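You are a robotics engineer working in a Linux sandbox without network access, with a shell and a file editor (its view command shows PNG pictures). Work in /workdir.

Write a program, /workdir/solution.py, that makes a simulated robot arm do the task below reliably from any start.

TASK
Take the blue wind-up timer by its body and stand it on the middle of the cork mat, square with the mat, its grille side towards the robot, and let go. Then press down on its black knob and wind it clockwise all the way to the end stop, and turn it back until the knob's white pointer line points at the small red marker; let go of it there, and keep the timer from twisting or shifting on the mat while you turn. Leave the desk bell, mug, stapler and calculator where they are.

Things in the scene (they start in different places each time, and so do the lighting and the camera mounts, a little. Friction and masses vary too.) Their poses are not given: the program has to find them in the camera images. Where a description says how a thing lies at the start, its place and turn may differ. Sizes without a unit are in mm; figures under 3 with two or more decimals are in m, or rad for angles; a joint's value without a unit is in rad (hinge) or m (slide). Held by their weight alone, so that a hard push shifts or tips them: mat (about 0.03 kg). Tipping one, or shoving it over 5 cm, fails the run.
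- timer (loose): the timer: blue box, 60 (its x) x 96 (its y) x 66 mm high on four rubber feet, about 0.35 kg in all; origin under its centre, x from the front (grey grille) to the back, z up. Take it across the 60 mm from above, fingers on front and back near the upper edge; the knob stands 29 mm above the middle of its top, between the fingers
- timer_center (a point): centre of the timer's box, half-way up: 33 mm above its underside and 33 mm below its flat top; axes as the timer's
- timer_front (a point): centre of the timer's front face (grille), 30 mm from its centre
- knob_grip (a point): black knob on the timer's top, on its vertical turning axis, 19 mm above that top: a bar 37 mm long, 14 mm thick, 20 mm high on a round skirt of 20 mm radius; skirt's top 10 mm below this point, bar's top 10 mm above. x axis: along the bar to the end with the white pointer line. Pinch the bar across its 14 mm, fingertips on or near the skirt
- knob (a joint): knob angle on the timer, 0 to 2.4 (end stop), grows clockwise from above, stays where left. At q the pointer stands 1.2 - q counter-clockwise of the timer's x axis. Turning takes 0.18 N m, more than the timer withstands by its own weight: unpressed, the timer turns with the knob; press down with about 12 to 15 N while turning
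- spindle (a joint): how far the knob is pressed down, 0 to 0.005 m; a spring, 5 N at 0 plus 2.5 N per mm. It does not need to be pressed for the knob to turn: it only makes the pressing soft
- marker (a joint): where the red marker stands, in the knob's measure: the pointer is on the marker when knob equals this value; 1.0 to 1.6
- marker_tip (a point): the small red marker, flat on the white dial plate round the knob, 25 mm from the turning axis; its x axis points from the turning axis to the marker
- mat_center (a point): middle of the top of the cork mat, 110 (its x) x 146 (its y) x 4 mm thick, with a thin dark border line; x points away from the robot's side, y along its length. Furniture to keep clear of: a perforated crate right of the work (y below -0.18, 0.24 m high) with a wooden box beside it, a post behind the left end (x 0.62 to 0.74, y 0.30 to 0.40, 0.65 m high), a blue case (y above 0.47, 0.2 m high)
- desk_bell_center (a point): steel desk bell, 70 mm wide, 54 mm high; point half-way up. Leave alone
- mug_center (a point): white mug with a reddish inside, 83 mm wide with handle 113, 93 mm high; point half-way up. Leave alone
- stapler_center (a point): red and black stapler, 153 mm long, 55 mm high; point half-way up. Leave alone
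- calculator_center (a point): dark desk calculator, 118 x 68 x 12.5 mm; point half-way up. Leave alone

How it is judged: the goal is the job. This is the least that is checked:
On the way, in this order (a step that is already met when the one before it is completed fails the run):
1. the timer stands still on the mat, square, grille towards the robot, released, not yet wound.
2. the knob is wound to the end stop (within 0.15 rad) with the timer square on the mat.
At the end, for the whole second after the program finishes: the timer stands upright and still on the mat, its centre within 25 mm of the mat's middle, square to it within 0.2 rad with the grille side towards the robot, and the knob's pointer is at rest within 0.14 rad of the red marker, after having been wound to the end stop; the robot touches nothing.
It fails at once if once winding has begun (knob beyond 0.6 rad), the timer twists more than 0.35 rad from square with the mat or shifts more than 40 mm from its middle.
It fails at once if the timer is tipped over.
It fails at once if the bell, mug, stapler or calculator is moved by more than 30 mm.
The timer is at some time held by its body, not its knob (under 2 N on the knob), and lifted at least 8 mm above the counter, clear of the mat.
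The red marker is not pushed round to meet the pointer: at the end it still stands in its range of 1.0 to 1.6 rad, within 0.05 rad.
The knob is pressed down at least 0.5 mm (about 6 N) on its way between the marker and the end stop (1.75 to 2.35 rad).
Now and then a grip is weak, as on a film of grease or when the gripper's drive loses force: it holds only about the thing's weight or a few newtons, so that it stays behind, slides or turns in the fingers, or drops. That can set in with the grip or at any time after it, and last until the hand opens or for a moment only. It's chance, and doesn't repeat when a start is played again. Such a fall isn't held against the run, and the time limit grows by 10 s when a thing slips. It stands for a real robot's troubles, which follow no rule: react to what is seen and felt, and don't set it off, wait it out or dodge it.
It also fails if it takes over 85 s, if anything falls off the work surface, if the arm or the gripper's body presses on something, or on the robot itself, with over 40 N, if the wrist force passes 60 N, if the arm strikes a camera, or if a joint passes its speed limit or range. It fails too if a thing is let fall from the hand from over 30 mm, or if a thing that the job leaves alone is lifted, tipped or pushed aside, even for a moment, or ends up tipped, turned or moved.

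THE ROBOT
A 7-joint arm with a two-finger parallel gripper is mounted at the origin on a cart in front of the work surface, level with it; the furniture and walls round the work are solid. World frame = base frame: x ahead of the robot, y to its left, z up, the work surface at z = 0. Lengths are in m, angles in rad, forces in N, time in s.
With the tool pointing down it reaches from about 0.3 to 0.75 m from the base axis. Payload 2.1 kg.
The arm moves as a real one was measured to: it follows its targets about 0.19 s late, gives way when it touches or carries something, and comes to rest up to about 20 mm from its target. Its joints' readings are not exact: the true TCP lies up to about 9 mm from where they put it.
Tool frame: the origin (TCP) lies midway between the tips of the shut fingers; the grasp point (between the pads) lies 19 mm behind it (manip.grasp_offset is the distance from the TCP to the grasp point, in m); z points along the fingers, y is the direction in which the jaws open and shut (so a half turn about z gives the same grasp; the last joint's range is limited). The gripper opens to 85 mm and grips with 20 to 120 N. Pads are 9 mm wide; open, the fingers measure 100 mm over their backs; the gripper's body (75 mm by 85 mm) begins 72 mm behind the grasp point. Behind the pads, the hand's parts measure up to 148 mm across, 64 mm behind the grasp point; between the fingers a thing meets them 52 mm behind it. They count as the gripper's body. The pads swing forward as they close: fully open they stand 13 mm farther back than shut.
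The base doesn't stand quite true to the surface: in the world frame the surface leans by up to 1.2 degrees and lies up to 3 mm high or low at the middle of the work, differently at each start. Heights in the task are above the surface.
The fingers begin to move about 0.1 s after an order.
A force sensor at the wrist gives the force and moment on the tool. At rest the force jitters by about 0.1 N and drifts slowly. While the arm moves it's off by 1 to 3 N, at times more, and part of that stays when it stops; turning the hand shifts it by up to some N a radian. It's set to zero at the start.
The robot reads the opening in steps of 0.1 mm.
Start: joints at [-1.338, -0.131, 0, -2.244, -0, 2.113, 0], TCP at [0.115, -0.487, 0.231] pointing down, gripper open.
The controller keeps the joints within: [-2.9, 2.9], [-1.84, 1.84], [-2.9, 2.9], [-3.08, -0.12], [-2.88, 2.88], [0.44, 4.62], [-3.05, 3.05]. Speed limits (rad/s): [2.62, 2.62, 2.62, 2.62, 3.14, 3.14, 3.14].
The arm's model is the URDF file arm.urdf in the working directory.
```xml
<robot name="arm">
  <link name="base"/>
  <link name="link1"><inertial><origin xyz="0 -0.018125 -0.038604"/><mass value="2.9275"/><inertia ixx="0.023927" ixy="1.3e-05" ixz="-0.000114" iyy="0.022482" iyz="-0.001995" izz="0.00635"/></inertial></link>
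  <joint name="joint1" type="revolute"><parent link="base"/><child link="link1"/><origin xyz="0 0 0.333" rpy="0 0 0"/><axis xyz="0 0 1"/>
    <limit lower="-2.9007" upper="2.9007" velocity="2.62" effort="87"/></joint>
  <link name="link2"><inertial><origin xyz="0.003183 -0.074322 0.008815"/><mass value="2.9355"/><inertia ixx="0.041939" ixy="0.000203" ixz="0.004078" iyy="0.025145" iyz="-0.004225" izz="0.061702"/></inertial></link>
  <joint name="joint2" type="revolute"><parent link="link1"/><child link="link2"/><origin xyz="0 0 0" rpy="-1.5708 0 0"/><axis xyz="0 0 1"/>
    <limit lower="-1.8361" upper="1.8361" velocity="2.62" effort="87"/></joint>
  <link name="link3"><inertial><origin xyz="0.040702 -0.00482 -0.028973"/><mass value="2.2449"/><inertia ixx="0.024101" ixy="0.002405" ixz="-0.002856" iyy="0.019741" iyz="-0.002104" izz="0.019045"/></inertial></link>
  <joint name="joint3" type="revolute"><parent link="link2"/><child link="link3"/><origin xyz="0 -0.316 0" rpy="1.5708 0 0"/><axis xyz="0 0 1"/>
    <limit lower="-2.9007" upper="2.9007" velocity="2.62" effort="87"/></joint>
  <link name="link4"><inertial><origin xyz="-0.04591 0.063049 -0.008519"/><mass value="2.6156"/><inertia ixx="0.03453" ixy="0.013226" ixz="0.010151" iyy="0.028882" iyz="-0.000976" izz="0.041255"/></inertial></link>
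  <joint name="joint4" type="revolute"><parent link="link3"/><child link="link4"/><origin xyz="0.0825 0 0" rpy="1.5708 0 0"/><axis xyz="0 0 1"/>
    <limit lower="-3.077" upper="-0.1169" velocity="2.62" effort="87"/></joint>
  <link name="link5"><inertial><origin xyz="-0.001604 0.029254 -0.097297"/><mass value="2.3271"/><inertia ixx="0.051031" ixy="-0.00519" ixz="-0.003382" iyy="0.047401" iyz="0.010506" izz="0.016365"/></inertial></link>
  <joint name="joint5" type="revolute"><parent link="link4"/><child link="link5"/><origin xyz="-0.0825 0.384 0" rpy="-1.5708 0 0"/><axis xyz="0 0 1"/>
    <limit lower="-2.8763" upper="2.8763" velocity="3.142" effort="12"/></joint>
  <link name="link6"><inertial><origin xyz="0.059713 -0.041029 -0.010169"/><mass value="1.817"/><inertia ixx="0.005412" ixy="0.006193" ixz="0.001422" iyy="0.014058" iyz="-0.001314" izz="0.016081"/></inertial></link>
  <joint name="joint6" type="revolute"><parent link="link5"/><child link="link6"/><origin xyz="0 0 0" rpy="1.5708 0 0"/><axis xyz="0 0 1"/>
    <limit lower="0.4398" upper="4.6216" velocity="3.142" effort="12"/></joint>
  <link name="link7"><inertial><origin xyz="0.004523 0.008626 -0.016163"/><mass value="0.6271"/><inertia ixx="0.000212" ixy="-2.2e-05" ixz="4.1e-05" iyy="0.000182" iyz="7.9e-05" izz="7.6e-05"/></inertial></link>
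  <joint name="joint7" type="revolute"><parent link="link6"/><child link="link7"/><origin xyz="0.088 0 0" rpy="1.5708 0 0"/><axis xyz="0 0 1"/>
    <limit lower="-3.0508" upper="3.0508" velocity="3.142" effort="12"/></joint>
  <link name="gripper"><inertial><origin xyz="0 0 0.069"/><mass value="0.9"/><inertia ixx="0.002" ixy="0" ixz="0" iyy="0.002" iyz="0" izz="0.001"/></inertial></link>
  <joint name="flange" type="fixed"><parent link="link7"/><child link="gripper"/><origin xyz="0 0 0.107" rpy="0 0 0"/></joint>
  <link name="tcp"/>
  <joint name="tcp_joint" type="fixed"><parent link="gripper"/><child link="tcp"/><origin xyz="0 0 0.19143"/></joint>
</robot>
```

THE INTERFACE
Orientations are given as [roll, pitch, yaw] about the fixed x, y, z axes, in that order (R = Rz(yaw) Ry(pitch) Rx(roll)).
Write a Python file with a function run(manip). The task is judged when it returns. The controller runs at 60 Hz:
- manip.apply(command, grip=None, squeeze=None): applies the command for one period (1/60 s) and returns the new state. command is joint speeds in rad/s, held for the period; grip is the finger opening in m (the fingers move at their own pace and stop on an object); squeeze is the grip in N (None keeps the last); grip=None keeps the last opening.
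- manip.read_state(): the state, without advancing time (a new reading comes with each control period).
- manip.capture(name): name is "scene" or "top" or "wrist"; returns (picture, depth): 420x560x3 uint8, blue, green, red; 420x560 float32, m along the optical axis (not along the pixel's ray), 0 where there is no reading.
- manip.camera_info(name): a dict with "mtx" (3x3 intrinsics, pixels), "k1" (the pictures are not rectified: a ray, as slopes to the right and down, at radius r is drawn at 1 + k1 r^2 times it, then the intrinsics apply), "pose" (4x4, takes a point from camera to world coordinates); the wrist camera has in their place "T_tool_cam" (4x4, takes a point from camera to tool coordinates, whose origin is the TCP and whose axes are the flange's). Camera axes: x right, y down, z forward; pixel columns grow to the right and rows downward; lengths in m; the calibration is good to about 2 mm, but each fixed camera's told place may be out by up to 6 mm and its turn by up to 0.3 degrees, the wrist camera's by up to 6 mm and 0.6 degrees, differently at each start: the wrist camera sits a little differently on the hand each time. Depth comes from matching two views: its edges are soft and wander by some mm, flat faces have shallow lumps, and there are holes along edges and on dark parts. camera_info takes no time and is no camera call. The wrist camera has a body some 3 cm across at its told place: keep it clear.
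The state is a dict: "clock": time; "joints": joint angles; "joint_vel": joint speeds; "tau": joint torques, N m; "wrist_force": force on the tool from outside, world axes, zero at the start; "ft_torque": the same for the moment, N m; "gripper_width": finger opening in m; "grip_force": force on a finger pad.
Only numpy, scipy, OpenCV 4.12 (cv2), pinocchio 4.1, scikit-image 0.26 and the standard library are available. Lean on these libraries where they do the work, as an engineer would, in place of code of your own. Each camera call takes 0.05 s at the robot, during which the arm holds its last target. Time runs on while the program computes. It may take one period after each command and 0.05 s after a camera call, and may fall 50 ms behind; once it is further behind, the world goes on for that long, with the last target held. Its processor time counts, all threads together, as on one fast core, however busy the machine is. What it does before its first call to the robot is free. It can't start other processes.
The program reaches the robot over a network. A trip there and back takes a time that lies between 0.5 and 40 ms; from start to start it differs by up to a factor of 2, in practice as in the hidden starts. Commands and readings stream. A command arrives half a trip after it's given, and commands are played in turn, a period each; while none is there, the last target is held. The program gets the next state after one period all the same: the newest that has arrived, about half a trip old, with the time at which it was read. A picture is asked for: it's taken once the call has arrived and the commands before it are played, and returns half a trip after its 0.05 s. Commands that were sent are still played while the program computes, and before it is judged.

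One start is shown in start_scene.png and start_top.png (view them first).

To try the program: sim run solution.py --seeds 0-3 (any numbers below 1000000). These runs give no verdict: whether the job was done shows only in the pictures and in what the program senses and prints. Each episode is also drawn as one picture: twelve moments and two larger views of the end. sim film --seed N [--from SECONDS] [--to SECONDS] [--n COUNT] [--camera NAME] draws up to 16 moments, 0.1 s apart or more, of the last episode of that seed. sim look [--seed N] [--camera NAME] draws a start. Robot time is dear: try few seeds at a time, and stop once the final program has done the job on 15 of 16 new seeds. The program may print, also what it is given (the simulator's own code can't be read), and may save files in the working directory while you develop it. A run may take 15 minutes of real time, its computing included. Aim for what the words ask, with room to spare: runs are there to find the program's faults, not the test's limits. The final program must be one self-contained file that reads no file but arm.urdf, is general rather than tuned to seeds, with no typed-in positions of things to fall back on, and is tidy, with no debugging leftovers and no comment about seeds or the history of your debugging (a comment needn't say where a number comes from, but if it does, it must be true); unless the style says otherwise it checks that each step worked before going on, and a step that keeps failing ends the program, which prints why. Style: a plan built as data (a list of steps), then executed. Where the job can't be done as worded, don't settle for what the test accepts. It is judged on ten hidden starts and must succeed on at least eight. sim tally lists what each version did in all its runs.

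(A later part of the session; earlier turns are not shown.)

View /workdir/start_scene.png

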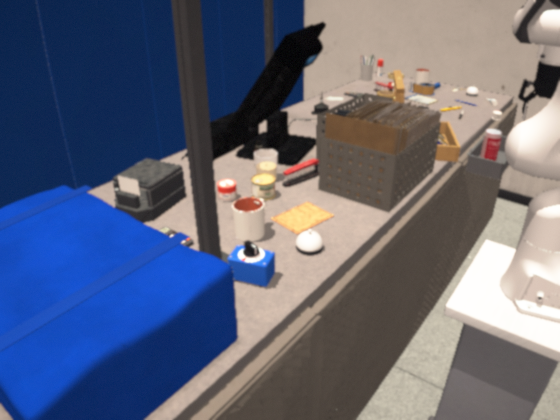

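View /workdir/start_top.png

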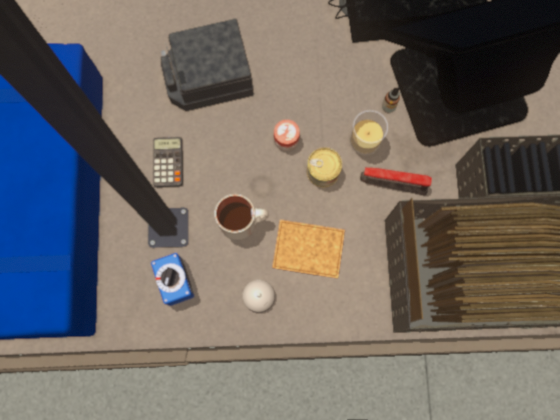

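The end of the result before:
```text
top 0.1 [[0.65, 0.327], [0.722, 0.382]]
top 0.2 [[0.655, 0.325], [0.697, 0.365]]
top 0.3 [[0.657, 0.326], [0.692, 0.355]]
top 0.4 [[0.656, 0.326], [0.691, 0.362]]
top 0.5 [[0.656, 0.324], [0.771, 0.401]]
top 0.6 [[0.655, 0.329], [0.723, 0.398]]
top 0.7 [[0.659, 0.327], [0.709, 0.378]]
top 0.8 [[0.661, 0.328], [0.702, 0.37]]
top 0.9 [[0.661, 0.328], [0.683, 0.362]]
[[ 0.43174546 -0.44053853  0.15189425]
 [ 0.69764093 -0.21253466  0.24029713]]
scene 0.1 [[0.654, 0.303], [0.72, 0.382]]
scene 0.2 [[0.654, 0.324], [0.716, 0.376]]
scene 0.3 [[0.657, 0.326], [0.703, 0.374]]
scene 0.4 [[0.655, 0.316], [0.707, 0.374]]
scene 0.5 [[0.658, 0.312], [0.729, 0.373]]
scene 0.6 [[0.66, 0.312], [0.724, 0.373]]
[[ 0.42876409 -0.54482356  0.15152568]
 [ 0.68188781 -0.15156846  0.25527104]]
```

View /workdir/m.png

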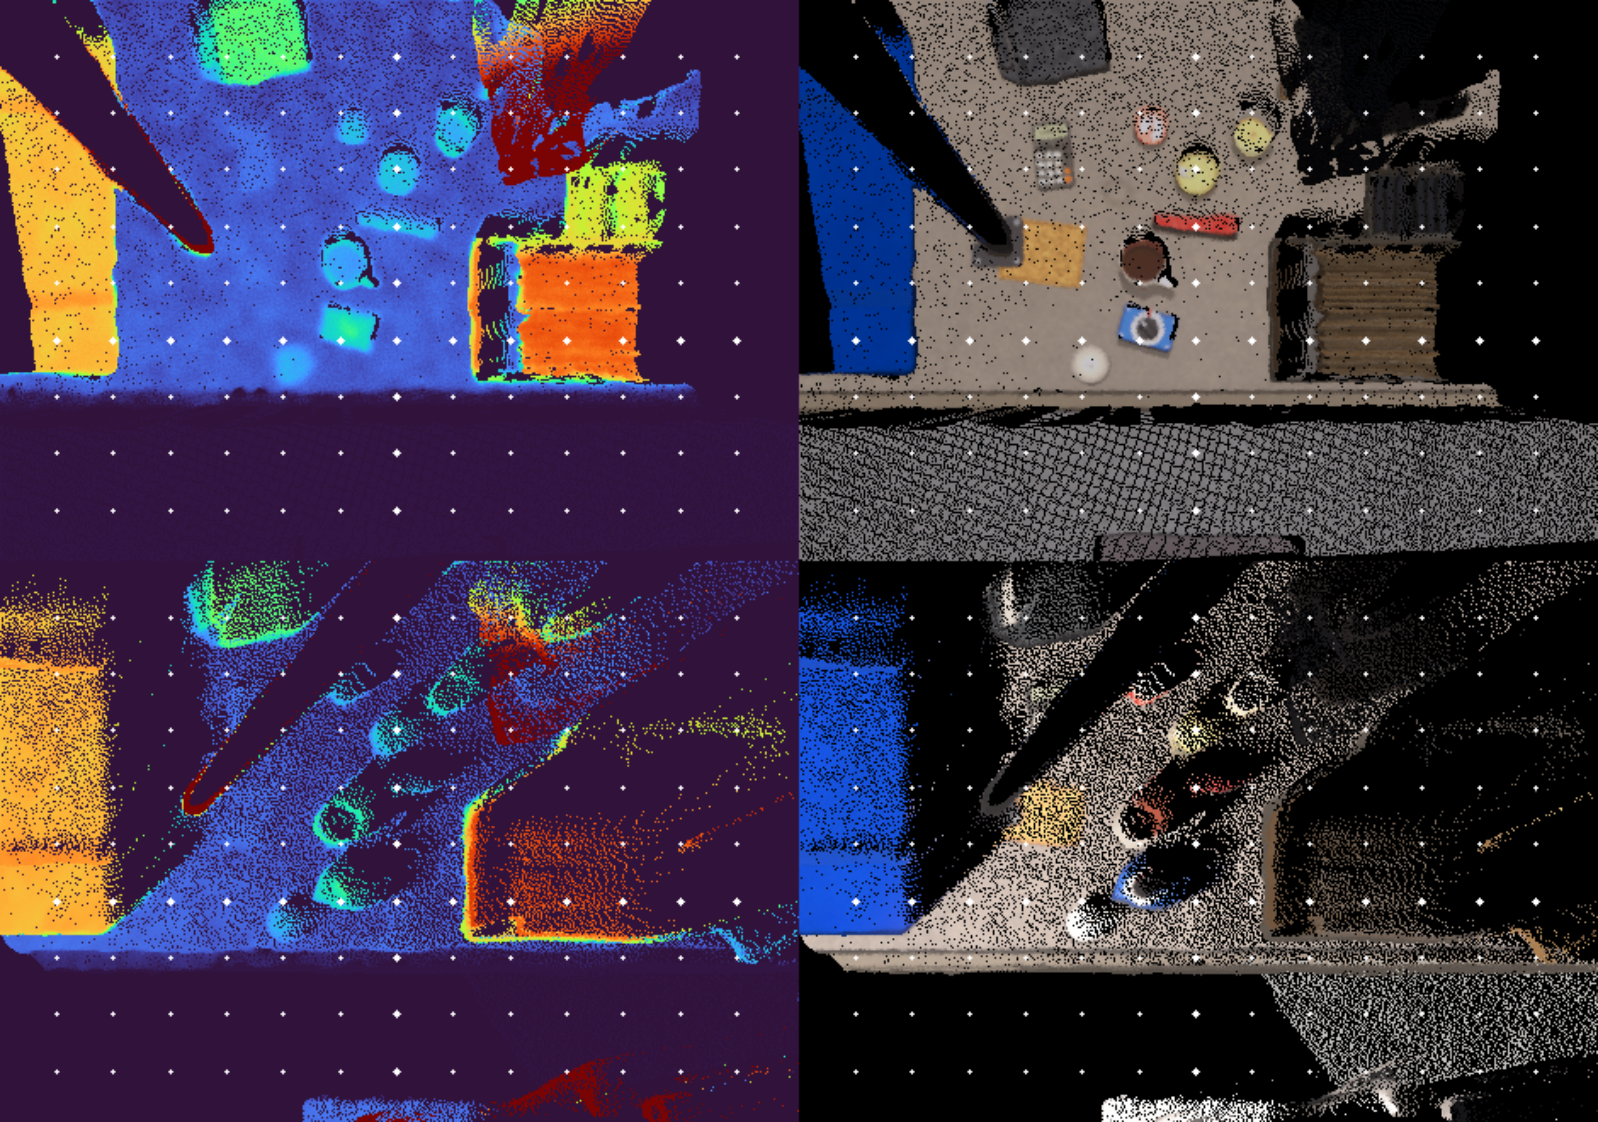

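```bash
cd /workdir; rm pics/*; for s in $(seq 10 49); do f=$(sim look --seed $s --camera top | cut -d' ' -f2); cp $f d/top_$s.png; done; python3 -c "
import cv2,numpy as np
im=[cv2.putText(cv2.imread(f'd/top_{i}.png')[130:360,90:430].copy(),str(i),(3,20),0,.7,(255,255,255),2) for i in range(10,50)]
cv2.imwrite('m.png',np.vstack([np.hstack(im[i:i+5]) for i in range(0,40,5)]))"
```

View /workdir/m.png

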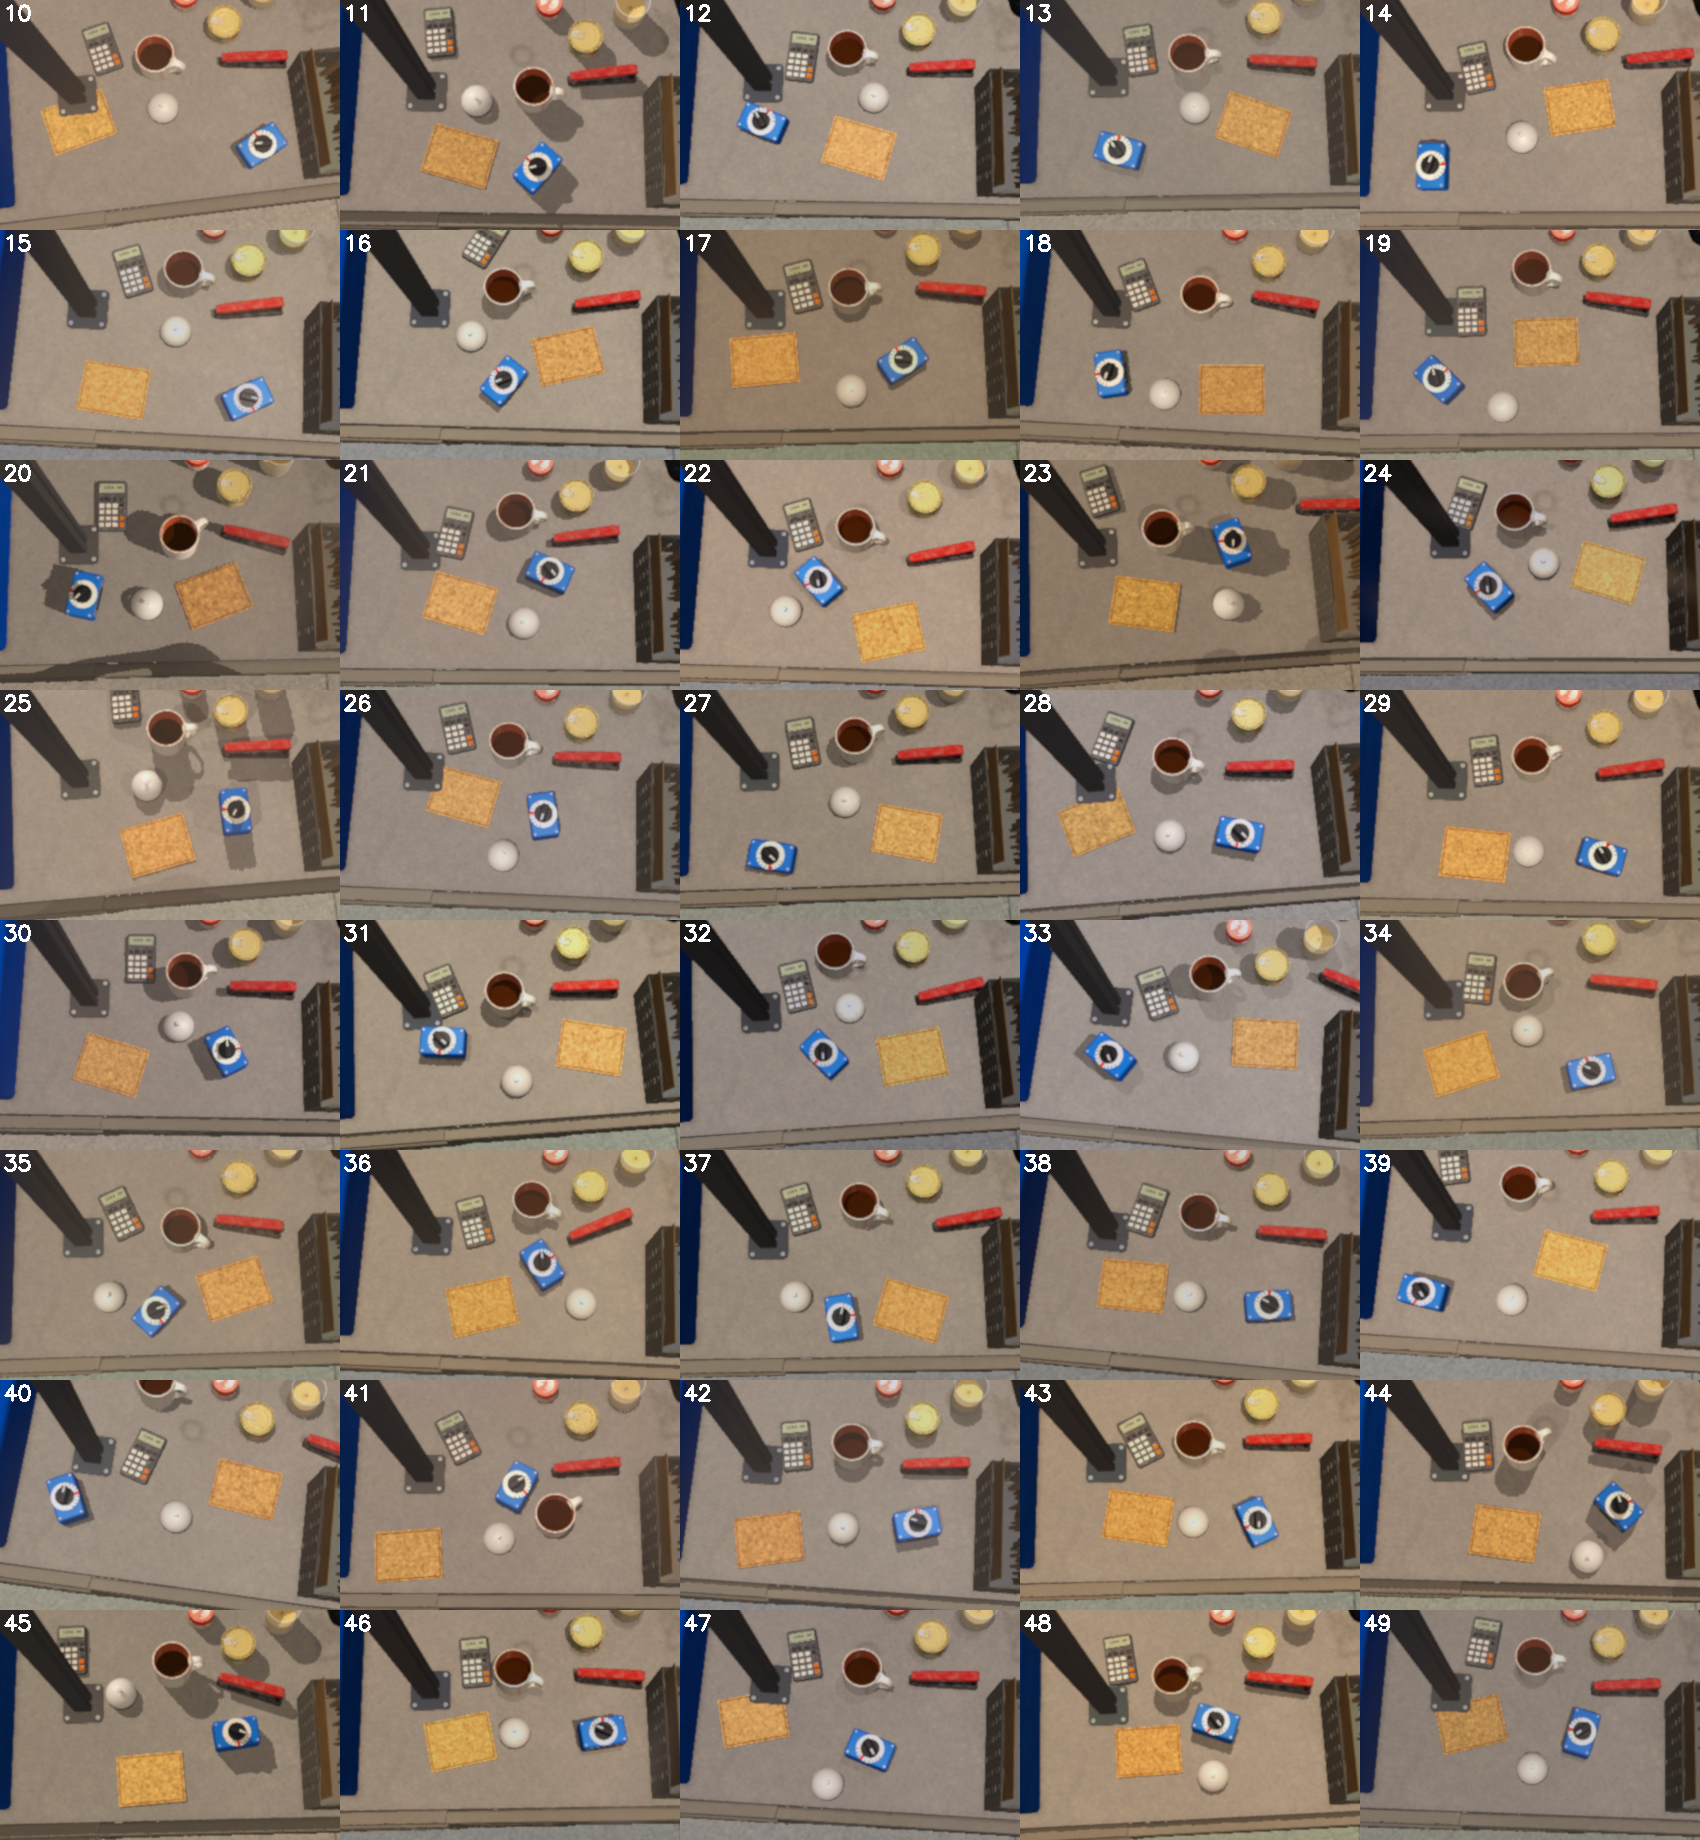

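```bash
cd /workdir; cat > p1.py <<'E'
import numpy as np, pickle, cv2, pinocchio as pin
from scipy.spatial.transform import Rotation as Rot
M=pin.buildModelFromUrdf('arm.urdf');D=M.createData();F=M.getFrameId('tcp')
def fk(q):
    pin.framesForwardKinematics(M,D,q);return D.oMf[F].homogeneous.copy()
def ik(p,yaw,q):
    R=Rot.from_euler('xyz',[np.pi,0,yaw]).as_matrix();q=q.copy()
    for _ in range(100):
        T=fk(q);e=np.r_[p-T[:3,3],pin.log3(R@T[:3,:3].T)]
        J=pin.computeFrameJacobian(M,D,q,F,pin.LOCAL_WORLD_ALIGNED);P=np.linalg.pinv(J)
        n=np.zeros(7);n[2]=-q[2]
        q+=np.clip(P@e+(np.eye(7)-P@J)@n,-.2,.2)
    return q
def cloud(i,d,T):
    K=i['mtx'];v,u=np.mgrid[:420,:560]
    x=(u-K[0,2])/K[0,0];y=(v-K[1,2])/K[1,1];a,b=x,y
    for _ in range(4):
        f=1+i['k1']*(a*a+b*b);a,b=x/f,y/f
    return np.dstack([a*d,b*d,d])@T[:3,:3].T+T[:3,3]
def run(manip):
    o={'log':[],'pics':[],'wi':manip.camera_info('wrist'),'ti':manip.camera_info('top')}
    im,d=o['top']=manip.capture('top');P=cloud(o['ti'],d,o['ti']['pose']);h=cv2.cvtColor(im,cv2.COLOR_BGR2HSV)
    t=np.median(P[(abs(h[...,0]-108.)<12)&(h[...,1]>120)&(P[...,1]<.45)&(d>0)&(h[...,2]>80)],0)
    m=np.median(P[(abs(h[...,0]-17.)<8)&(h[...,1]>110)&(P[...,2]<.02)&(P[...,0]<.74)&(d>0)&(h[...,2]>130)],0)
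    print(t,m)
    tgt=manip.read_state()['joints'].copy()
    def step(v,**k):
        nonlocal tgt
        s=manip.apply(v,**k);tgt=tgt+v/60;o['log'].append((tgt.copy(),s));return s
    def go(q,T,w=1.):
        q0=tgt.copy();n=int(T*60)
        for i in range(1,n+1):
            u=i/n;step((q0+(q-q0)*(10*u**3-15*u**4+6*u**5)-tgt)*60)
        for i in range(int(w*60)):step(np.zeros(7))
    def snap(): o['pics'].append((manip.capture('wrist'),manip.read_state()))
    go(ik(np.array([.33,-.2,.36]),-.5,tgt),1.5,0)
    go(ik(np.array([.42,.1,.3]),0,tgt),1.5,0)
    go(ik(np.r_[m[:2]+[.04,-.02],.17],0,tgt),1.5);snap()
    for w in(0,.03,.085):
        for i in range(70):step(np.zeros(7),grip=w)
        snap()
    p=np.r_[t[:2]+[.064,-.022],.15]
    go(ik(p,0,tgt),1.5);snap()
    p=np.r_[t[:2],.15]
    go(ik(p,0,tgt),1);snap()
    go(ik(p,1.5,tgt),1.5);snap()
    go(ik(p,-1.5,tgt),2.2);snap()
    for dd in([0,0,-.01],[0,0,0],[.01,0,0],[0,0,0],[0,.01,0]):
        go(ik(p+dd,-1.5,tgt),1,.5)
    pickle.dump(o,open('d/p1.pkl','wb'))
E
sim run p1.py --seeds 25; cat > a1.py <<'E'
from p1 import *
np.set_printoptions(precision=4,suppress=True,linewidth=200)
o=pickle.load(open('d/p1.pkl','rb'));print(o['wi'])
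for t,s in o['log'][::15]:
    print('%.2f'%s['clock'],((s['joints']-t)*1000).round(1),(fk(t)[:3,3]*1000).round(1),((fk(s['joints'])-fk(t))[:3,3]*1000).round(1),s['wrist_force'].round(1),s['ft_torque'].round(2),round(s['gripper_width'],4),round(s['grip_force'],1))
im=[p[0][0] for p in o['pics']];d=o['pics'][4][0][1]
im.append(cv2.applyColorMap(np.clip((d-.1)/.25*255,0,255).astype('u1'),cv2.COLORMAP_TURBO))
cv2.imwrite('m.png',np.vstack([np.hstack(im[i:i+3]) for i in (0,3,6)]))
E
python3 a1.py
```

View /workdir/m.png

```text
seed 25: ran (28.59 s)
  peaks (forces smoothed over 0.04 s; joint_speed as a share of its limit): {'wrist_N': 2.01, 'joint_speed': 0.69}
  printed:
    [0.54338398 0.01574761 0.06098296] [0.50381288 0.18462732 0.00140059]
seed 25 drawn, picture: /workdir/pics/film_2_25.png
1 run
{'mtx': array([[348.0594,   0.    , 281.6291],
       [  0.    , 348.0594, 209.9577],
       [  0.    ,   0.    ,   1.    ]]), 'k1': -0.06119847802090647, 'T_tool_cam': array([[ 0.0001,  0.9726,  0.2325, -0.0644],
       [-1.    ,  0.0001, -0.0001, -0.0225],
       [-0.0001, -0.2325,  0.9726, -0.1706],
       [ 0.    ,  0.    ,  0.    ,  1.    ]])}
0.07 [-0.  0.  0. -0.  0. -0.  0.] [ 115.3 -486.3  229.3] [-0.  0. -0.] [ 0.1 -0.   0. ] [-0.    0.01 -0.01] 0.0853 0.0
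0.33 [-33.3  17.9   0.    2.4   0.   15.3   1.9] [ 130.5 -478.5  235.7] [-15.1  -7.8  -6.5] [-0.3 -0.4  0. ] [-0.    0.04  0.01] 0.0853 0.0
0.57 [-133.6   90.3    0.    12.7    0.    80.3   10.2] [ 191.8 -438.2  263.1] [-54.2 -42.3 -31.3] [-1.1  0.1 -0.1] [-0.1   0.15 -0.01] 0.0853 0.0
0.82 [-195.5  148.8    2.2   29.1   -0.   116.4   23.4] [ 268.7 -356.4  303.6] [-56.8 -79.3 -45.5] [ 0.  -4.2  0.2] [-0.11  0.05 -0.01] 0.0853 0.0
1.07 [-179.3  145.2   12.7   45.1    0.    96.4   36.2] [ 315.1 -264.6  338.7] [-21.1 -81.1 -32.9] [ 2.7 -1.5  0.5] [ 0.03 -0.08  0.01] 0.0853 0.0
1.32 [-96.5  89.9  15.9  41.1   0.   51.6  43.5] [ 328.6 -209.8  356.9] [  5.1 -44.  -12. ] [-0.1  2.1 -0.5] [ 0.15 -0.06  0.01] 0.0853 0.0
1.57 [-17.8  23.8  15.9  17.1   0.   19.3  35.8] [ 330. -200.  360.] [ 8.9 -7.   0.7] [-0.2  2.1  0.8] [ 0.14  0.04 -0.02] 0.0853 0.0
1.82 [-41.    2.8  13.9   6.3   0.    9.4  10.6] [ 338.3 -190.1  357.6] [ -1.5 -12.    2.8] [-0.9 -0.8  0.5] [ 0.02  0.05 -0.01] 0.0853 0.0
2.08 [-139.3  -25.3   11.1    5.     0.   -24.   -42.6] [ 370.6 -143.1  347. ] [-27.  -43.7  10.2] [-0.9 -2.9  0.6] [-0.06  0.08 -0.02] 0.0853 0.0
2.33 [-206.2  -49.2   11.1    7.7    0.   -59.9  -85.7] [407.2 -57.1 329.6] [-33.9 -73.1  18.3] [ 1.3 -1.   0.4] [-0.06  0.05 -0.01] 0.0853 0.0
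2.58 [-187.6  -42.4   11.1    7.9    0.   -55.3  -74.4] [422.3  35.1 312.2] [-13.7 -74.   16.6] [ 1.5 -0.7  0.4] [ 0.03 -0.04  0.  ] 0.0853 0.0
2.83 [-101.4  -19.3   11.1    8.     0.   -37.6  -40.2] [421.   90.1 301.9] [ -1.4 -39.8   8.7] [ 1.3 -1.1 -0.6] [0.13 0.   0.  ] 0.0853 0.0
3.08 [-18.6  -1.4  11.1   6.9   0.  -22.3 -12.9] [420. 100. 300.] [-3.2 -4.6  1.9] [ 0.5  0.4 -0.2] [ 0.13  0.05 -0.  ] 0.0853 0.0
3.33 [-11.  -21.9  10.2  -3.3   0.  -31.9 -14.2] [426.1 102.6 296.2] [-9.5 -3.1  5.2] [-0.5 -0.1  0.4] [ 0.02  0.04 -0.  ] 0.0853 0.0
3.58 [ -21.7 -103.5    9.7  -47.3    0.   -58.8  -25.3] [451.9 114.1 277.7] [-28.1 -12.9  19.1] [-0.6  0.3  1.4] [-0.    0.08 -0.01] 0.0853 0.0
3.83 [ -28.6 -176.6    9.7 -101.     0.   -67.3  -35.2] [490.4 133.2 242.3] [-43.4 -21.2  32.2] [-0.9 -0.3  0.3] [-0.01  0.09 -0.  ] 0.0853 0.0
4.08 [ -26.5 -171.7    9.7 -105.5    0.   -58.2  -33.6] [523.9 151.9 201.3] [-39.5 -20.4  36.4] [ 0.2  0.1 -0.1] [ 0.01  0.06 -0.01] 0.0853 0.0
4.33 [-19.5 -98.7   9.7 -72.3   0.  -28.9 -27. ] [540.9 162.7 174.9] [-24.4 -12.8  19.6] [-0.5  0.1  1.5] [ 0.03  0.01 -0.01] 0.0853 0.0
4.58 [-12.7 -21.9   9.7 -31.2   0.   -3.4 -20.6] [543.8 164.6 170. ] [-11.   -4.9  -1.7] [0.7 0.4 0.1] [ 0.03 -0.   -0.01] 0.0853 0.0
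4.83 [-11.8  -6.7   9.7 -16.3   0.   -1.9 -19.7] [543.8 164.6 170. ] [-6.5 -3.  -3.6] [-0.4  0.3  0.4] [ 0.    0.03 -0.01] 0.0853 0.0
5.08 [-11.8  -6.7   9.7 -13.8   0.   -1.9 -19.7] [543.8 164.6 170. ] [-5.4 -2.7 -2.5] [-0.6 -0.1  0.1] [ 0.01  0.04 -0.01] 0.0853 0.0
5.33 [-11.8  -6.7   9.7 -13.8   0.   -1.9 -19.7] [543.8 164.6 170. ] [-5.4 -2.7 -2.5] [-0.4  0.4 -0.1] [ 0.    0.03 -0.02] 0.0853 0.0
5.63 [-11.8  -6.7   9.7 -13.8   0.   -1.9 -19.7] [543.8 164.6 170. ] [-5.4 -2.7 -2.5] [-0.8  0.2 -0. ] [ 0.    0.03 -0.01] 0.0853 0.0
5.88 [-11.8  -6.7   9.7 -13.7   0.   -1.9 -19.7] [543.8 164.6 170. ] [-5.3 -2.7 -2.5] [-0.5  0.3  0. ] [ 0.01  0.03 -0.01] 0.0645 0.0
6.13 [-11.8  -6.7   9.7 -13.7   0.   -1.9 -19.7] [543.8 164.6 170. ] [-5.3 -2.7 -2.5] [-0.5  0.2  0. ] [-0.01  0.03 -0.01] 0.027 0.0
6.38 [-11.8  -6.7   9.7 -13.8   0.   -1.9 -19.7] [543.8 164.6 170. ] [-5.3 -2.7 -2.5] [-0.6  0.5 -0. ] [ 0.    0.03 -0.01] 0.0 0.0
6.63 [-11.8  -6.7   9.7 -13.7   0.   -1.9 -19.7] [543.8 164.6 170. ] [-5.3 -2.7 -2.5] [-0.5  0.4  0. ] [ 0.01  0.03 -0.  ] 0.0 0.0
6.95 [-11.8  -6.7   9.7 -13.8   0.   -1.9 -19.7] [543.8 164.6 170. ] [-5.4 -2.7 -2.5] [-0.6  0.3  0.2] [ 0.    0.04 -0.02] 0.0 0.0
7.20 [-11.8  -6.7   9.7 -13.8   0.   -1.9 -19.7] [543.8 164.6 170. ] [-5.3 -2.7 -2.5] [-0.5  0.1  0.5] [-0.    0.03 -0.02] 0.0299 0.0
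7.45 [-11.8  -6.7   9.7 -13.8   0.   -1.9 -19.7] [543.8 164.6 170. ] [-5.3 -2.7 -2.5] [-0.6  0.5  0.4] [ 0.    0.03 -0.  ] 0.03 0.0
7.70 [-11.8  -6.7   9.7 -13.8   0.   -1.9 -19.7] [543.8 164.6 170. ] [-5.4 -2.7 -2.5] [-0.6  0.   0.3] [ 0.01  0.03 -0.01] 0.03 0.0
7.95 [-11.8  -6.7   9.7 -13.7   0.   -1.9 -19.7] [543.8 164.6 170. ] [-5.3 -2.7 -2.5] [-0.5  0.4  0.3] [ 0.    0.02 -0.01] 0.03 0.0
8.27 [-11.8  -6.7   9.7 -13.7   0.   -1.9 -19.7] [543.8 164.6 170. ] [-5.3 -2.7 -2.5] [-0.5  0.5  0.5] [-0.01  0.03 -0.  ] 0.0384 0.0
8.52 [-11.8  -6.7   9.7 -13.7   0.   -1.9 -19.7] [543.8 164.6 170. ] [-5.3 -2.7 -2.5] [-0.5  0.5  0.4] [-0.    0.03 -0.01] 0.0759 0.0
8.77 [-11.8  -6.7   9.7 -13.7   0.   -1.9 -19.7] [543.8 164.6 170. ] [-5.3 -2.7 -2.5] [-0.2  0.5  0.2] [ 0.01  0.04 -0.01] 0.085 0.0
9.02 [-11.8  -6.7   9.7 -13.7   0.   -1.9 -19.7] [543.8 164.6 170. ] [-5.3 -2.7 -2.4] [-0.6  0.2  0.3] [0.01 0.06 0.  ] 0.085 0.0
9.32 [-11.8  -6.7   9.7 -13.7   0.   -1.9 -19.7] [543.8 164.6 170. ] [-5.3 -2.7 -2.4] [-0.3  0.1  0.4] [ 0.    0.04 -0.01] 0.085 0.0
9.57 [  1.1 -12.4   9.6 -19.4   0.   -2.   -6.8] [547.5 158.1 169.3] [-9.   3.8 -1.7] [-0.5  0.5  0.2] [0.01 0.05 0.01] 0.085 0.0
9.82 [ 51.6 -36.4   2.6 -41.7   0.   -2.3  49.2] [562.7 128.8 165.9] [-21.4  26.4   2.1] [-0.6  0.7 -0.6] [0.08 0.11 0.  ] 0.085 0.0
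10.07 [ 82.3 -57.4  -0.4 -60.7   0.   -2.7  93.2] [583.5  79.6 160.2] [-27.4  43.3   6.2] [-0.8  1.4  1.1] [ 0.07  0.06 -0.01] 0.085 0.0
10.32 [ 74.2 -55.2  -4.  -59.9   0.   -3.1  85.4] [599.3  29.2 154.3] [-22.5  39.7   5.9] [0.5 1.  0.2] [-0.    0.03 -0.  ] 0.085 0.0
10.57 [ 40.  -36.8  -4.6 -43.3   0.   -3.3  52.7] [606.3  -0.8 150.7] [-14.9  20.9   2.7] [-0.8 -1.   0. ] [-0.07  0.02  0.  ] 0.085 0.0
10.82 [  8.2 -17.9  -4.6 -25.    0.   -3.4  21.9] [607.4  -6.3 150. ] [-9.4  2.1 -0.5] [-0.5 -0.2  1.3] [-0.09  0.04 -0.01] 0.085 0.0
11.07 [  5.  -13.7  -4.6 -19.9   0.   -3.4  18.4] [607.4  -6.3 150. ] [-7.8  0.2 -0.8] [-0.5  0.2  0.2] [ 0.02  0.05 -0.  ] 0.085 0.0
11.32 [  5.  -13.7  -4.6 -19.5   0.   -3.4  18.4] [607.4  -6.3 150. ] [-7.6  0.2 -0.6] [-0.6  0.7  0.2] [ 0.01  0.03 -0.  ] 0.085 0.0
11.57 [  5.  -13.7  -4.6 -19.5   0.   -3.4  18.4] [607.4  -6.3 150. ] [-7.6  0.2 -0.6] [-0.6  0.1  0.4] [ 0.01  0.03 -0.  ] 0.085 0.0
11.89 [  5.  -13.7  -4.6 -19.5   0.   -3.4  18.4] [607.4  -6.3 150. ] [-7.6  0.2 -0.6] [-0.2  0.4  0.5] [-0.01  0.04 -0.01] 0.085 0.0
12.14 [  0.2   7.5  -4.6  10.2   0.  -11.8  13.6] [600.   -3.3 150.4] [-0.2 -2.7 -1. ] [-0.5  0.3  0.4] [-0.01  0.03 -0.02] 0.085 0.0
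12.39 [-13.8  77.6  -3.2 105.1   0.  -40.   -2.5] [574.2   6.1 151. ] [ 23.7 -10.1  -2.9] [ 0.8 -0.2  0.6] [-0.03 -0.02 -0.02] 0.085 0.0
12.64 [-13.2 102.5  -2.8 127.7  -0.  -46.3 -17.5] [549.2  14.  150.3] [29.1 -8.6 -6.6] [-0.6  0.2 -0.2] [ 0.01  0.01 -0.01] 0.085 0.0
12.89 [ -3.2  50.2  -2.7  60.    0.  -31.1 -20.5] [543.4  15.7 150. ] [10.8 -3.  -4.5] [-0.6  0.2  1.2] [ 0.    0.07 -0.01] 0.085 0.0
13.14 [ -1.8  23.2  -2.7  28.5   0.  -23.9 -20.3] [543.4  15.7 150. ] [ 2.6 -2.4 -2.5] [-0.5  0.   0.1] [-0.    0.04 -0.02] 0.085 0.0
13.39 [ -1.8  22.5  -2.7  26.    0.  -21.9 -20.3] [543.4  15.7 150. ] [ 2.1 -2.4 -3. ] [-0.2  0.   0.1] [0.   0.03 0.  ] 0.085 0.0
13.64 [ -1.8  22.5  -2.7  25.9   0.  -21.8 -20.3] [543.4  15.7 150. ] [ 2.1 -2.4 -3. ] [-0.3 -0.2  0. ] [0.01 0.04 0.  ] 0.085 0.0
13.96 [ -1.8  22.5  -2.7  25.9   0.  -21.8 -20.3] [543.4  15.7 150. ] [ 2.1 -2.4 -3. ] [-0.3  0.2 -0. ] [ 0.01  0.04 -0.  ] 0.085 0.0
14.21 [ -1.8  22.5  -2.7  25.9   0.  -21.7  43.1] [543.4  15.7 150. ] [ 2.1 -2.4 -3. ] [-0.4  0.3  0. ] [ 0.    0.04 -0.  ] 0.085 0.0
14.46 [ -0.3  22.5  -2.5  25.9   0.  -21.7 239.3] [543.4  15.7 150. ] [ 2.1 -1.5 -3. ] [0.  0.5 0.7] [0.01 0.05 0.01] 0.085 0.0
14.71 [ -0.2  22.5  -2.4  25.9   0.  -21.7 372.3] [543.4  15.7 150. ] [ 2.  -1.4 -3. ] [-0.6 -0.3  0.5] [-0.02  0.04 -0.  ] 0.085 0.0
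14.96 [ -0.2  22.5  -2.4  25.5   0.  -21.7 362.3] [543.4  15.7 150. ] [ 1.9 -1.4 -3.2] [1.  1.2 1.8] [-0.03  0.07 -0.01] 0.085 0.0
15.21 [ -0.2  22.5  -2.4  24.9   0.  -21.7 218.1] [543.4  15.7 150. ] [ 1.6 -1.4 -3.4] [-0.  -0.3  0.7] [-0.04  0.07 -0.  ] 0.085 0.0
15.46 [ -0.2  22.5  -2.4  24.5   0.  -21.7  59.7] [543.4  15.7 150. ] [ 1.4 -1.5 -3.6] [-0.1 -0.1  0.4] [-0.07  0.04  0.01] 0.085 0.0
15.71 [ -0.2  22.5  -2.4  24.3   0.  -21.7  20.4] [543.4  15.7 150. ] [ 1.3 -1.4 -3.7] [-0.2  0.3  0.4] [-0.09  0.04  0.02] 0.085 0.0
15.96 [ -0.2  22.5  -2.4  24.3   0.  -21.7  16.8] [543.4  15.7 150. ] [ 1.3 -1.5 -3.7] [-0.1  0.5  0.2] [-0.08  0.06  0.01] 0.085 0.0
16.21 [ -0.2  22.5  -2.4  24.3   0.  -21.7  16.5] [543.4  15.7 150. ] [ 1.3 -1.5 -3.7] [-0.1  0.5  0.4] [-0.08  0.05  0.  ] 0.085 0.0
16.52 [ -0.2  22.5  -2.4  24.3   0.  -21.7  16.4] [543.4  15.7 150. ] [ 1.3 -1.5 -3.7] [0.1 0.3 0.2] [-0.08  0.06  0.  ] 0.085 0.0
16.77 [ -0.2  22.5  -2.4  24.3   0.  -21.7 -27.7] [543.4  15.7 150. ] [ 1.3 -1.5 -3.7] [-0.1  0.4  0.2] [-0.08  0.06  0.01] 0.085 0.0
17.02 [  -0.2   22.5   -2.4   24.3    0.   -21.7 -197.7] [543.4  15.7 150. ] [ 1.3 -1.5 -3.7] [0.4 0.1 0.4] [-0.08  0.06  0.02] 0.085 0.0
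17.27 [  -0.2   22.5   -2.4   24.3    0.   -21.7 -373.2] [543.4  15.7 150. ] [ 1.3 -1.4 -3.7] [ 0.6  0.4 -1.3] [-0.06  0.06 -0.01] 0.085 0.0
17.52 [  -0.2   22.5   -2.4   24.3    0.   -21.7 -500.3] [543.4  15.7 150. ] [ 1.3 -1.4 -3.7] [-0.3  0.7  0.7] [-0.02  0.05  0.02] 0.085 0.0
17.77 [  -0.2   22.5   -2.4   24.3   -0.   -21.1 -593. ] [543.4  15.7 150. ] [ 1.5 -1.4 -3.7] [ 0.8 -0.7 -0.8] [0.   0.05 0.01] 0.085 0.0
18.02 [  -0.2   22.5   -2.4   24.3    0.   -20.2 -601.7] [543.4  15.7 150. ] [ 1.7 -1.4 -3.6] [0.3 0.4 0.4] [0.02 0.01 0.01] 0.085 0.0
18.27 [  -0.2   22.5   -2.4   24.3    0.   -20.2 -427.3] [543.4  15.7 150. ] [ 1.7 -1.4 -3.6] [0.7 0.7 0.2] [ 0.02 -0.03 -0.02] 0.085 0.0
18.52 [  -0.2   22.5   -2.4   24.3    0.   -20.2 -160.6] [543.4  15.7 150. ] [ 1.7 -1.4 -3.6] [-0.3 -0.1 -0. ] [-0.   -0.05 -0.01] 0.085 0.0
18.77 [ -0.2  22.5  -2.4  24.3   0.  -20.2 -40.8] [543.4  15.7 150. ] [ 1.7 -1.4 -3.6] [-0.3 -0.5  0.3] [ 0.02 -0.03  0.  ] 0.085 0.0
19.02 [ -0.2  22.5  -2.4  24.3   0.  -20.2 -21.6] [543.4  15.7 150. ] [ 1.8 -1.4 -3.6] [-0.2 -0.1  0.4] [-0.01 -0.04  0.  ] 0.085 0.0
19.27 [ -0.2  22.5  -2.4  24.3   0.  -20.2 -19.9] [543.4  15.7 150. ] [ 1.7 -1.4 -3.6] [-0.2  0.2  0.7] [ 0.01 -0.03 -0.01] 0.085 0.0
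19.52 [ -0.2  22.5  -2.4  24.3   0.  -20.2 -19.7] [543.4  15.7 150. ] [ 1.7 -1.4 -3.6] [-0.5  0.1  0.8] [-0.01 -0.05  0.01] 0.085 0.0
19.84 [ -0.2  22.5  -2.4  24.3   0.  -20.2 -19.7] [543.4  15.7 150. ] [ 1.8 -1.4 -3.6] [-0.4  0.   0.3] [-0.   -0.04 -0.  ] 0.085 0.0
20.09 [ -0.2  19.7  -2.4  25.9   0.  -24.7 -19.7] [543.4  15.7 148.1] [ 1.7 -1.4 -1.7] [-0.   0.1  0.7] [-0.01 -0.05 -0.01] 0.085 0.0
20.34 [ -0.2  12.9  -2.4  26.4   0.  -33.2 -19.7] [543.4  15.7 143.8] [ 0.7 -1.5  1.4] [-0.5  0.2  0.3] [-0.01 -0.04  0.01] 0.085 0.0
20.59 [ -0.2   7.8  -2.4  20.7   0.  -31.3 -19.7] [543.4  15.7 140.5] [-0.6 -1.5  1.9] [-0.2  0.3  0.3] [-0.01 -0.05 -0.01] 0.085 0.0
20.84 [ -0.2   7.1  -2.4  15.3   0.  -26.2 -19.7] [543.4  15.7 140. ] [-1.6 -1.5  0.4] [-0.  -0.3  0.5] [ 0.   -0.03 -0.01] 0.085 0.0
21.09 [ -0.2   7.1  -2.4  14.7   0.  -25.5 -19.7] [543.4  15.7 140. ] [-1.6 -1.5  0.2] [-0.2 -0.3  0.4] [ 0.   -0.04 -0.01] 0.085 0.0
21.34 [ -0.2   7.1  -2.4  14.7   0.  -25.4 -19.7] [543.4  15.7 140. ] [-1.6 -1.5  0.2] [-0.1 -0.1  0.6] [ 0.   -0.04 -0.  ] 0.085 0.0
21.59 [ -0.2  10.   -2.4  13.1   0.  -21.  -19.7] [543.4  15.7 141.9] [-1.7 -1.5 -1.7] [-0.1  0.1  0.5] [-0.01 -0.04 -0.  ] 0.085 0.0
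21.84 [ -0.2  16.7  -2.4   9.3   0.  -10.4 -19.7] [543.4  15.7 146.2] [-1.7 -1.5 -6. ] [-0.2 -0.1  0.4] [-0.01 -0.03  0.01] 0.085 0.0
22.09 [ -0.2  21.   -2.4   6.4   0.   -2.4 -19.7] [543.4  15.7 149.5] [-1.5 -1.5 -8.9] [-0.2 -0.2 -0. ] [ 0.01 -0.03  0.  ] 0.085 0.0
22.34 [ -0.2  17.3  -2.4   6.    0.   -1.3 -19.7] [543.4  15.7 150. ] [-0.6 -1.5 -6.9] [-0.4  0.1 -0.2] [-0.   -0.04 -0.  ] 0.085 0.0
22.59 [ -0.2  16.   -2.4   6.    0.   -1.3 -19.7] [543.4  15.7 150. ] [-0.4 -1.5 -6.2] [-0.3  0.1  0.5] [ 0.   -0.03 -0.02] 0.085 0.0
22.84 [ -0.2  15.9  -2.4   5.9   0.   -1.3 -19.7] [543.4  15.7 150. ] [-0.4 -1.5 -6.2] [-0.4 -0.2  0.4] [-0.   -0.03  0.  ] 0.085 0.0
23.09 [ -0.1  11.   -2.4  -0.8   0.    0.4 -19.6] [545.3  15.7 150. ] [-2.3 -1.5 -6.3] [-0.2  0.1  0.3] [-0.01 -0.02  0.  ] 0.085 0.0
23.34 [  0.1  -0.9  -2.4 -16.4   0.    4.4 -19.4] [549.6  15.7 150. ] [-6.5 -1.5 -6.2] [-0.3 -0.1  0.4] [-0.01 -0.03 -0.  ] 0.085 0.0
23.59 [  0.3  -9.8  -2.4 -23.5   0.    7.4 -19.2] [552.9  15.7 150. ] [-7.4 -1.4 -4.1] [-0.3  0.   1.2] [-0.01 -0.02 -0.01] 0.085 0.0
23.84 [  0.3 -11.1  -2.4 -20.9   0.    7.9 -19.2] [553.4  15.7 150. ] [-5.8 -1.4 -2.2] [-0.4  0.5  0.3] [-0.02 -0.04 -0.01] 0.085 0.0
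24.09 [  0.3 -11.1  -2.4 -20.5   0.    7.9 -19.2] [553.4  15.7 150. ] [-5.6 -1.4 -2.1] [-0.2  0.2  0.1] [-0.03 -0.02 -0.  ] 0.085 0.0
24.34 [  0.3 -11.   -2.4 -20.4   0.    7.8 -19.2] [553.4  15.7 150. ] [-5.6 -1.4 -2.1] [-0.5  0.6  0.1] [-0.01 -0.03  0.01] 0.085 0.0
24.59 [  0.2  -6.   -2.4 -13.8   0.    6.1 -19.3] [551.5  15.7 150. ] [-3.7 -1.4 -2.1] [-0.5  0.4  0.1] [-0.01 -0.03 -0.  ] 0.085 0.0
24.84 [ -0.    5.8  -2.4   2.1   0.    2.1 -19.5] [547.2  15.7 150. ] [ 0.6 -1.4 -2.1] [-0.3  0.3  0.1] [-0.03 -0.02 -0.  ] 0.085 0.0
25.09 [ -0.2  14.8  -2.4  14.1   0.   -0.9 -19.7] [543.8  15.7 150. ] [ 4.  -1.4 -2.1] [-0.6  0.3  0. ] [-0.02 -0.03 -0.02] 0.085 0.0
25.34 [ -0.2  16.   -2.4  14.9   0.   -1.3 -19.7] [543.4  15.7 150. ] [ 4.  -1.4 -2.4] [-0.3  0.2  0.3] [-0.02 -0.03  0.01] 0.085 0.0
25.59 [ -0.2  16.   -2.4  14.3   0.   -1.3 -19.7] [543.4  15.7 150. ] [ 3.7 -1.4 -2.7] [-0.4 -0.1  0.2] [-0.   -0.02 -0.  ] 0.085 0.0
25.84 [ -0.3  16.   -2.4  14.3   0.   -1.3 -19.7] [543.4  15.8 150. ] [ 3.7 -1.4 -2.7] [-0.4 -0.   0.4] [-0.   -0.02 -0.  ] 0.085 0.0
26.09 [ -3.6  15.8  -2.4  14.1   0.   -1.3 -23. ] [543.4  17.6 150. ] [ 3.7 -3.2 -2.7] [-0.2 -0.   0.4] [-0.01 -0.01  0.  ] 0.085 0.0
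26.34 [-10.4  15.4  -2.4  13.5   0.   -1.1 -28.6] [543.4  22.  150. ] [ 3.7 -6.9 -2.7] [-0.2  0.2  0.4] [-0.01 -0.02 -0.01] 0.085 0.0
26.59 [ -8.2  15.   -2.4  13.    0.   -1.  -26.3] [543.4  25.3 150. ] [ 3.6 -5.7 -2.7] [-0.3  0.1  0.1] [-0.01 -0.03 -0.01] 0.085 0.0
26.84 [ -3.2  15.   -2.4  13.    0.   -1.  -21.7] [543.4  25.7 150. ] [ 3.4 -3.  -2.7] [-0.4 -0.1  0.4] [ 0.01 -0.02 -0.01] 0.085 0.0
27.09 [ -2.9  15.   -2.4  13.    0.   -1.  -21.4] [543.4  25.7 150. ] [ 3.4 -2.8 -2.7] [-0.3  0.1  0.1] [-0.01 -0.01 -0.  ] 0.085 0.0
```

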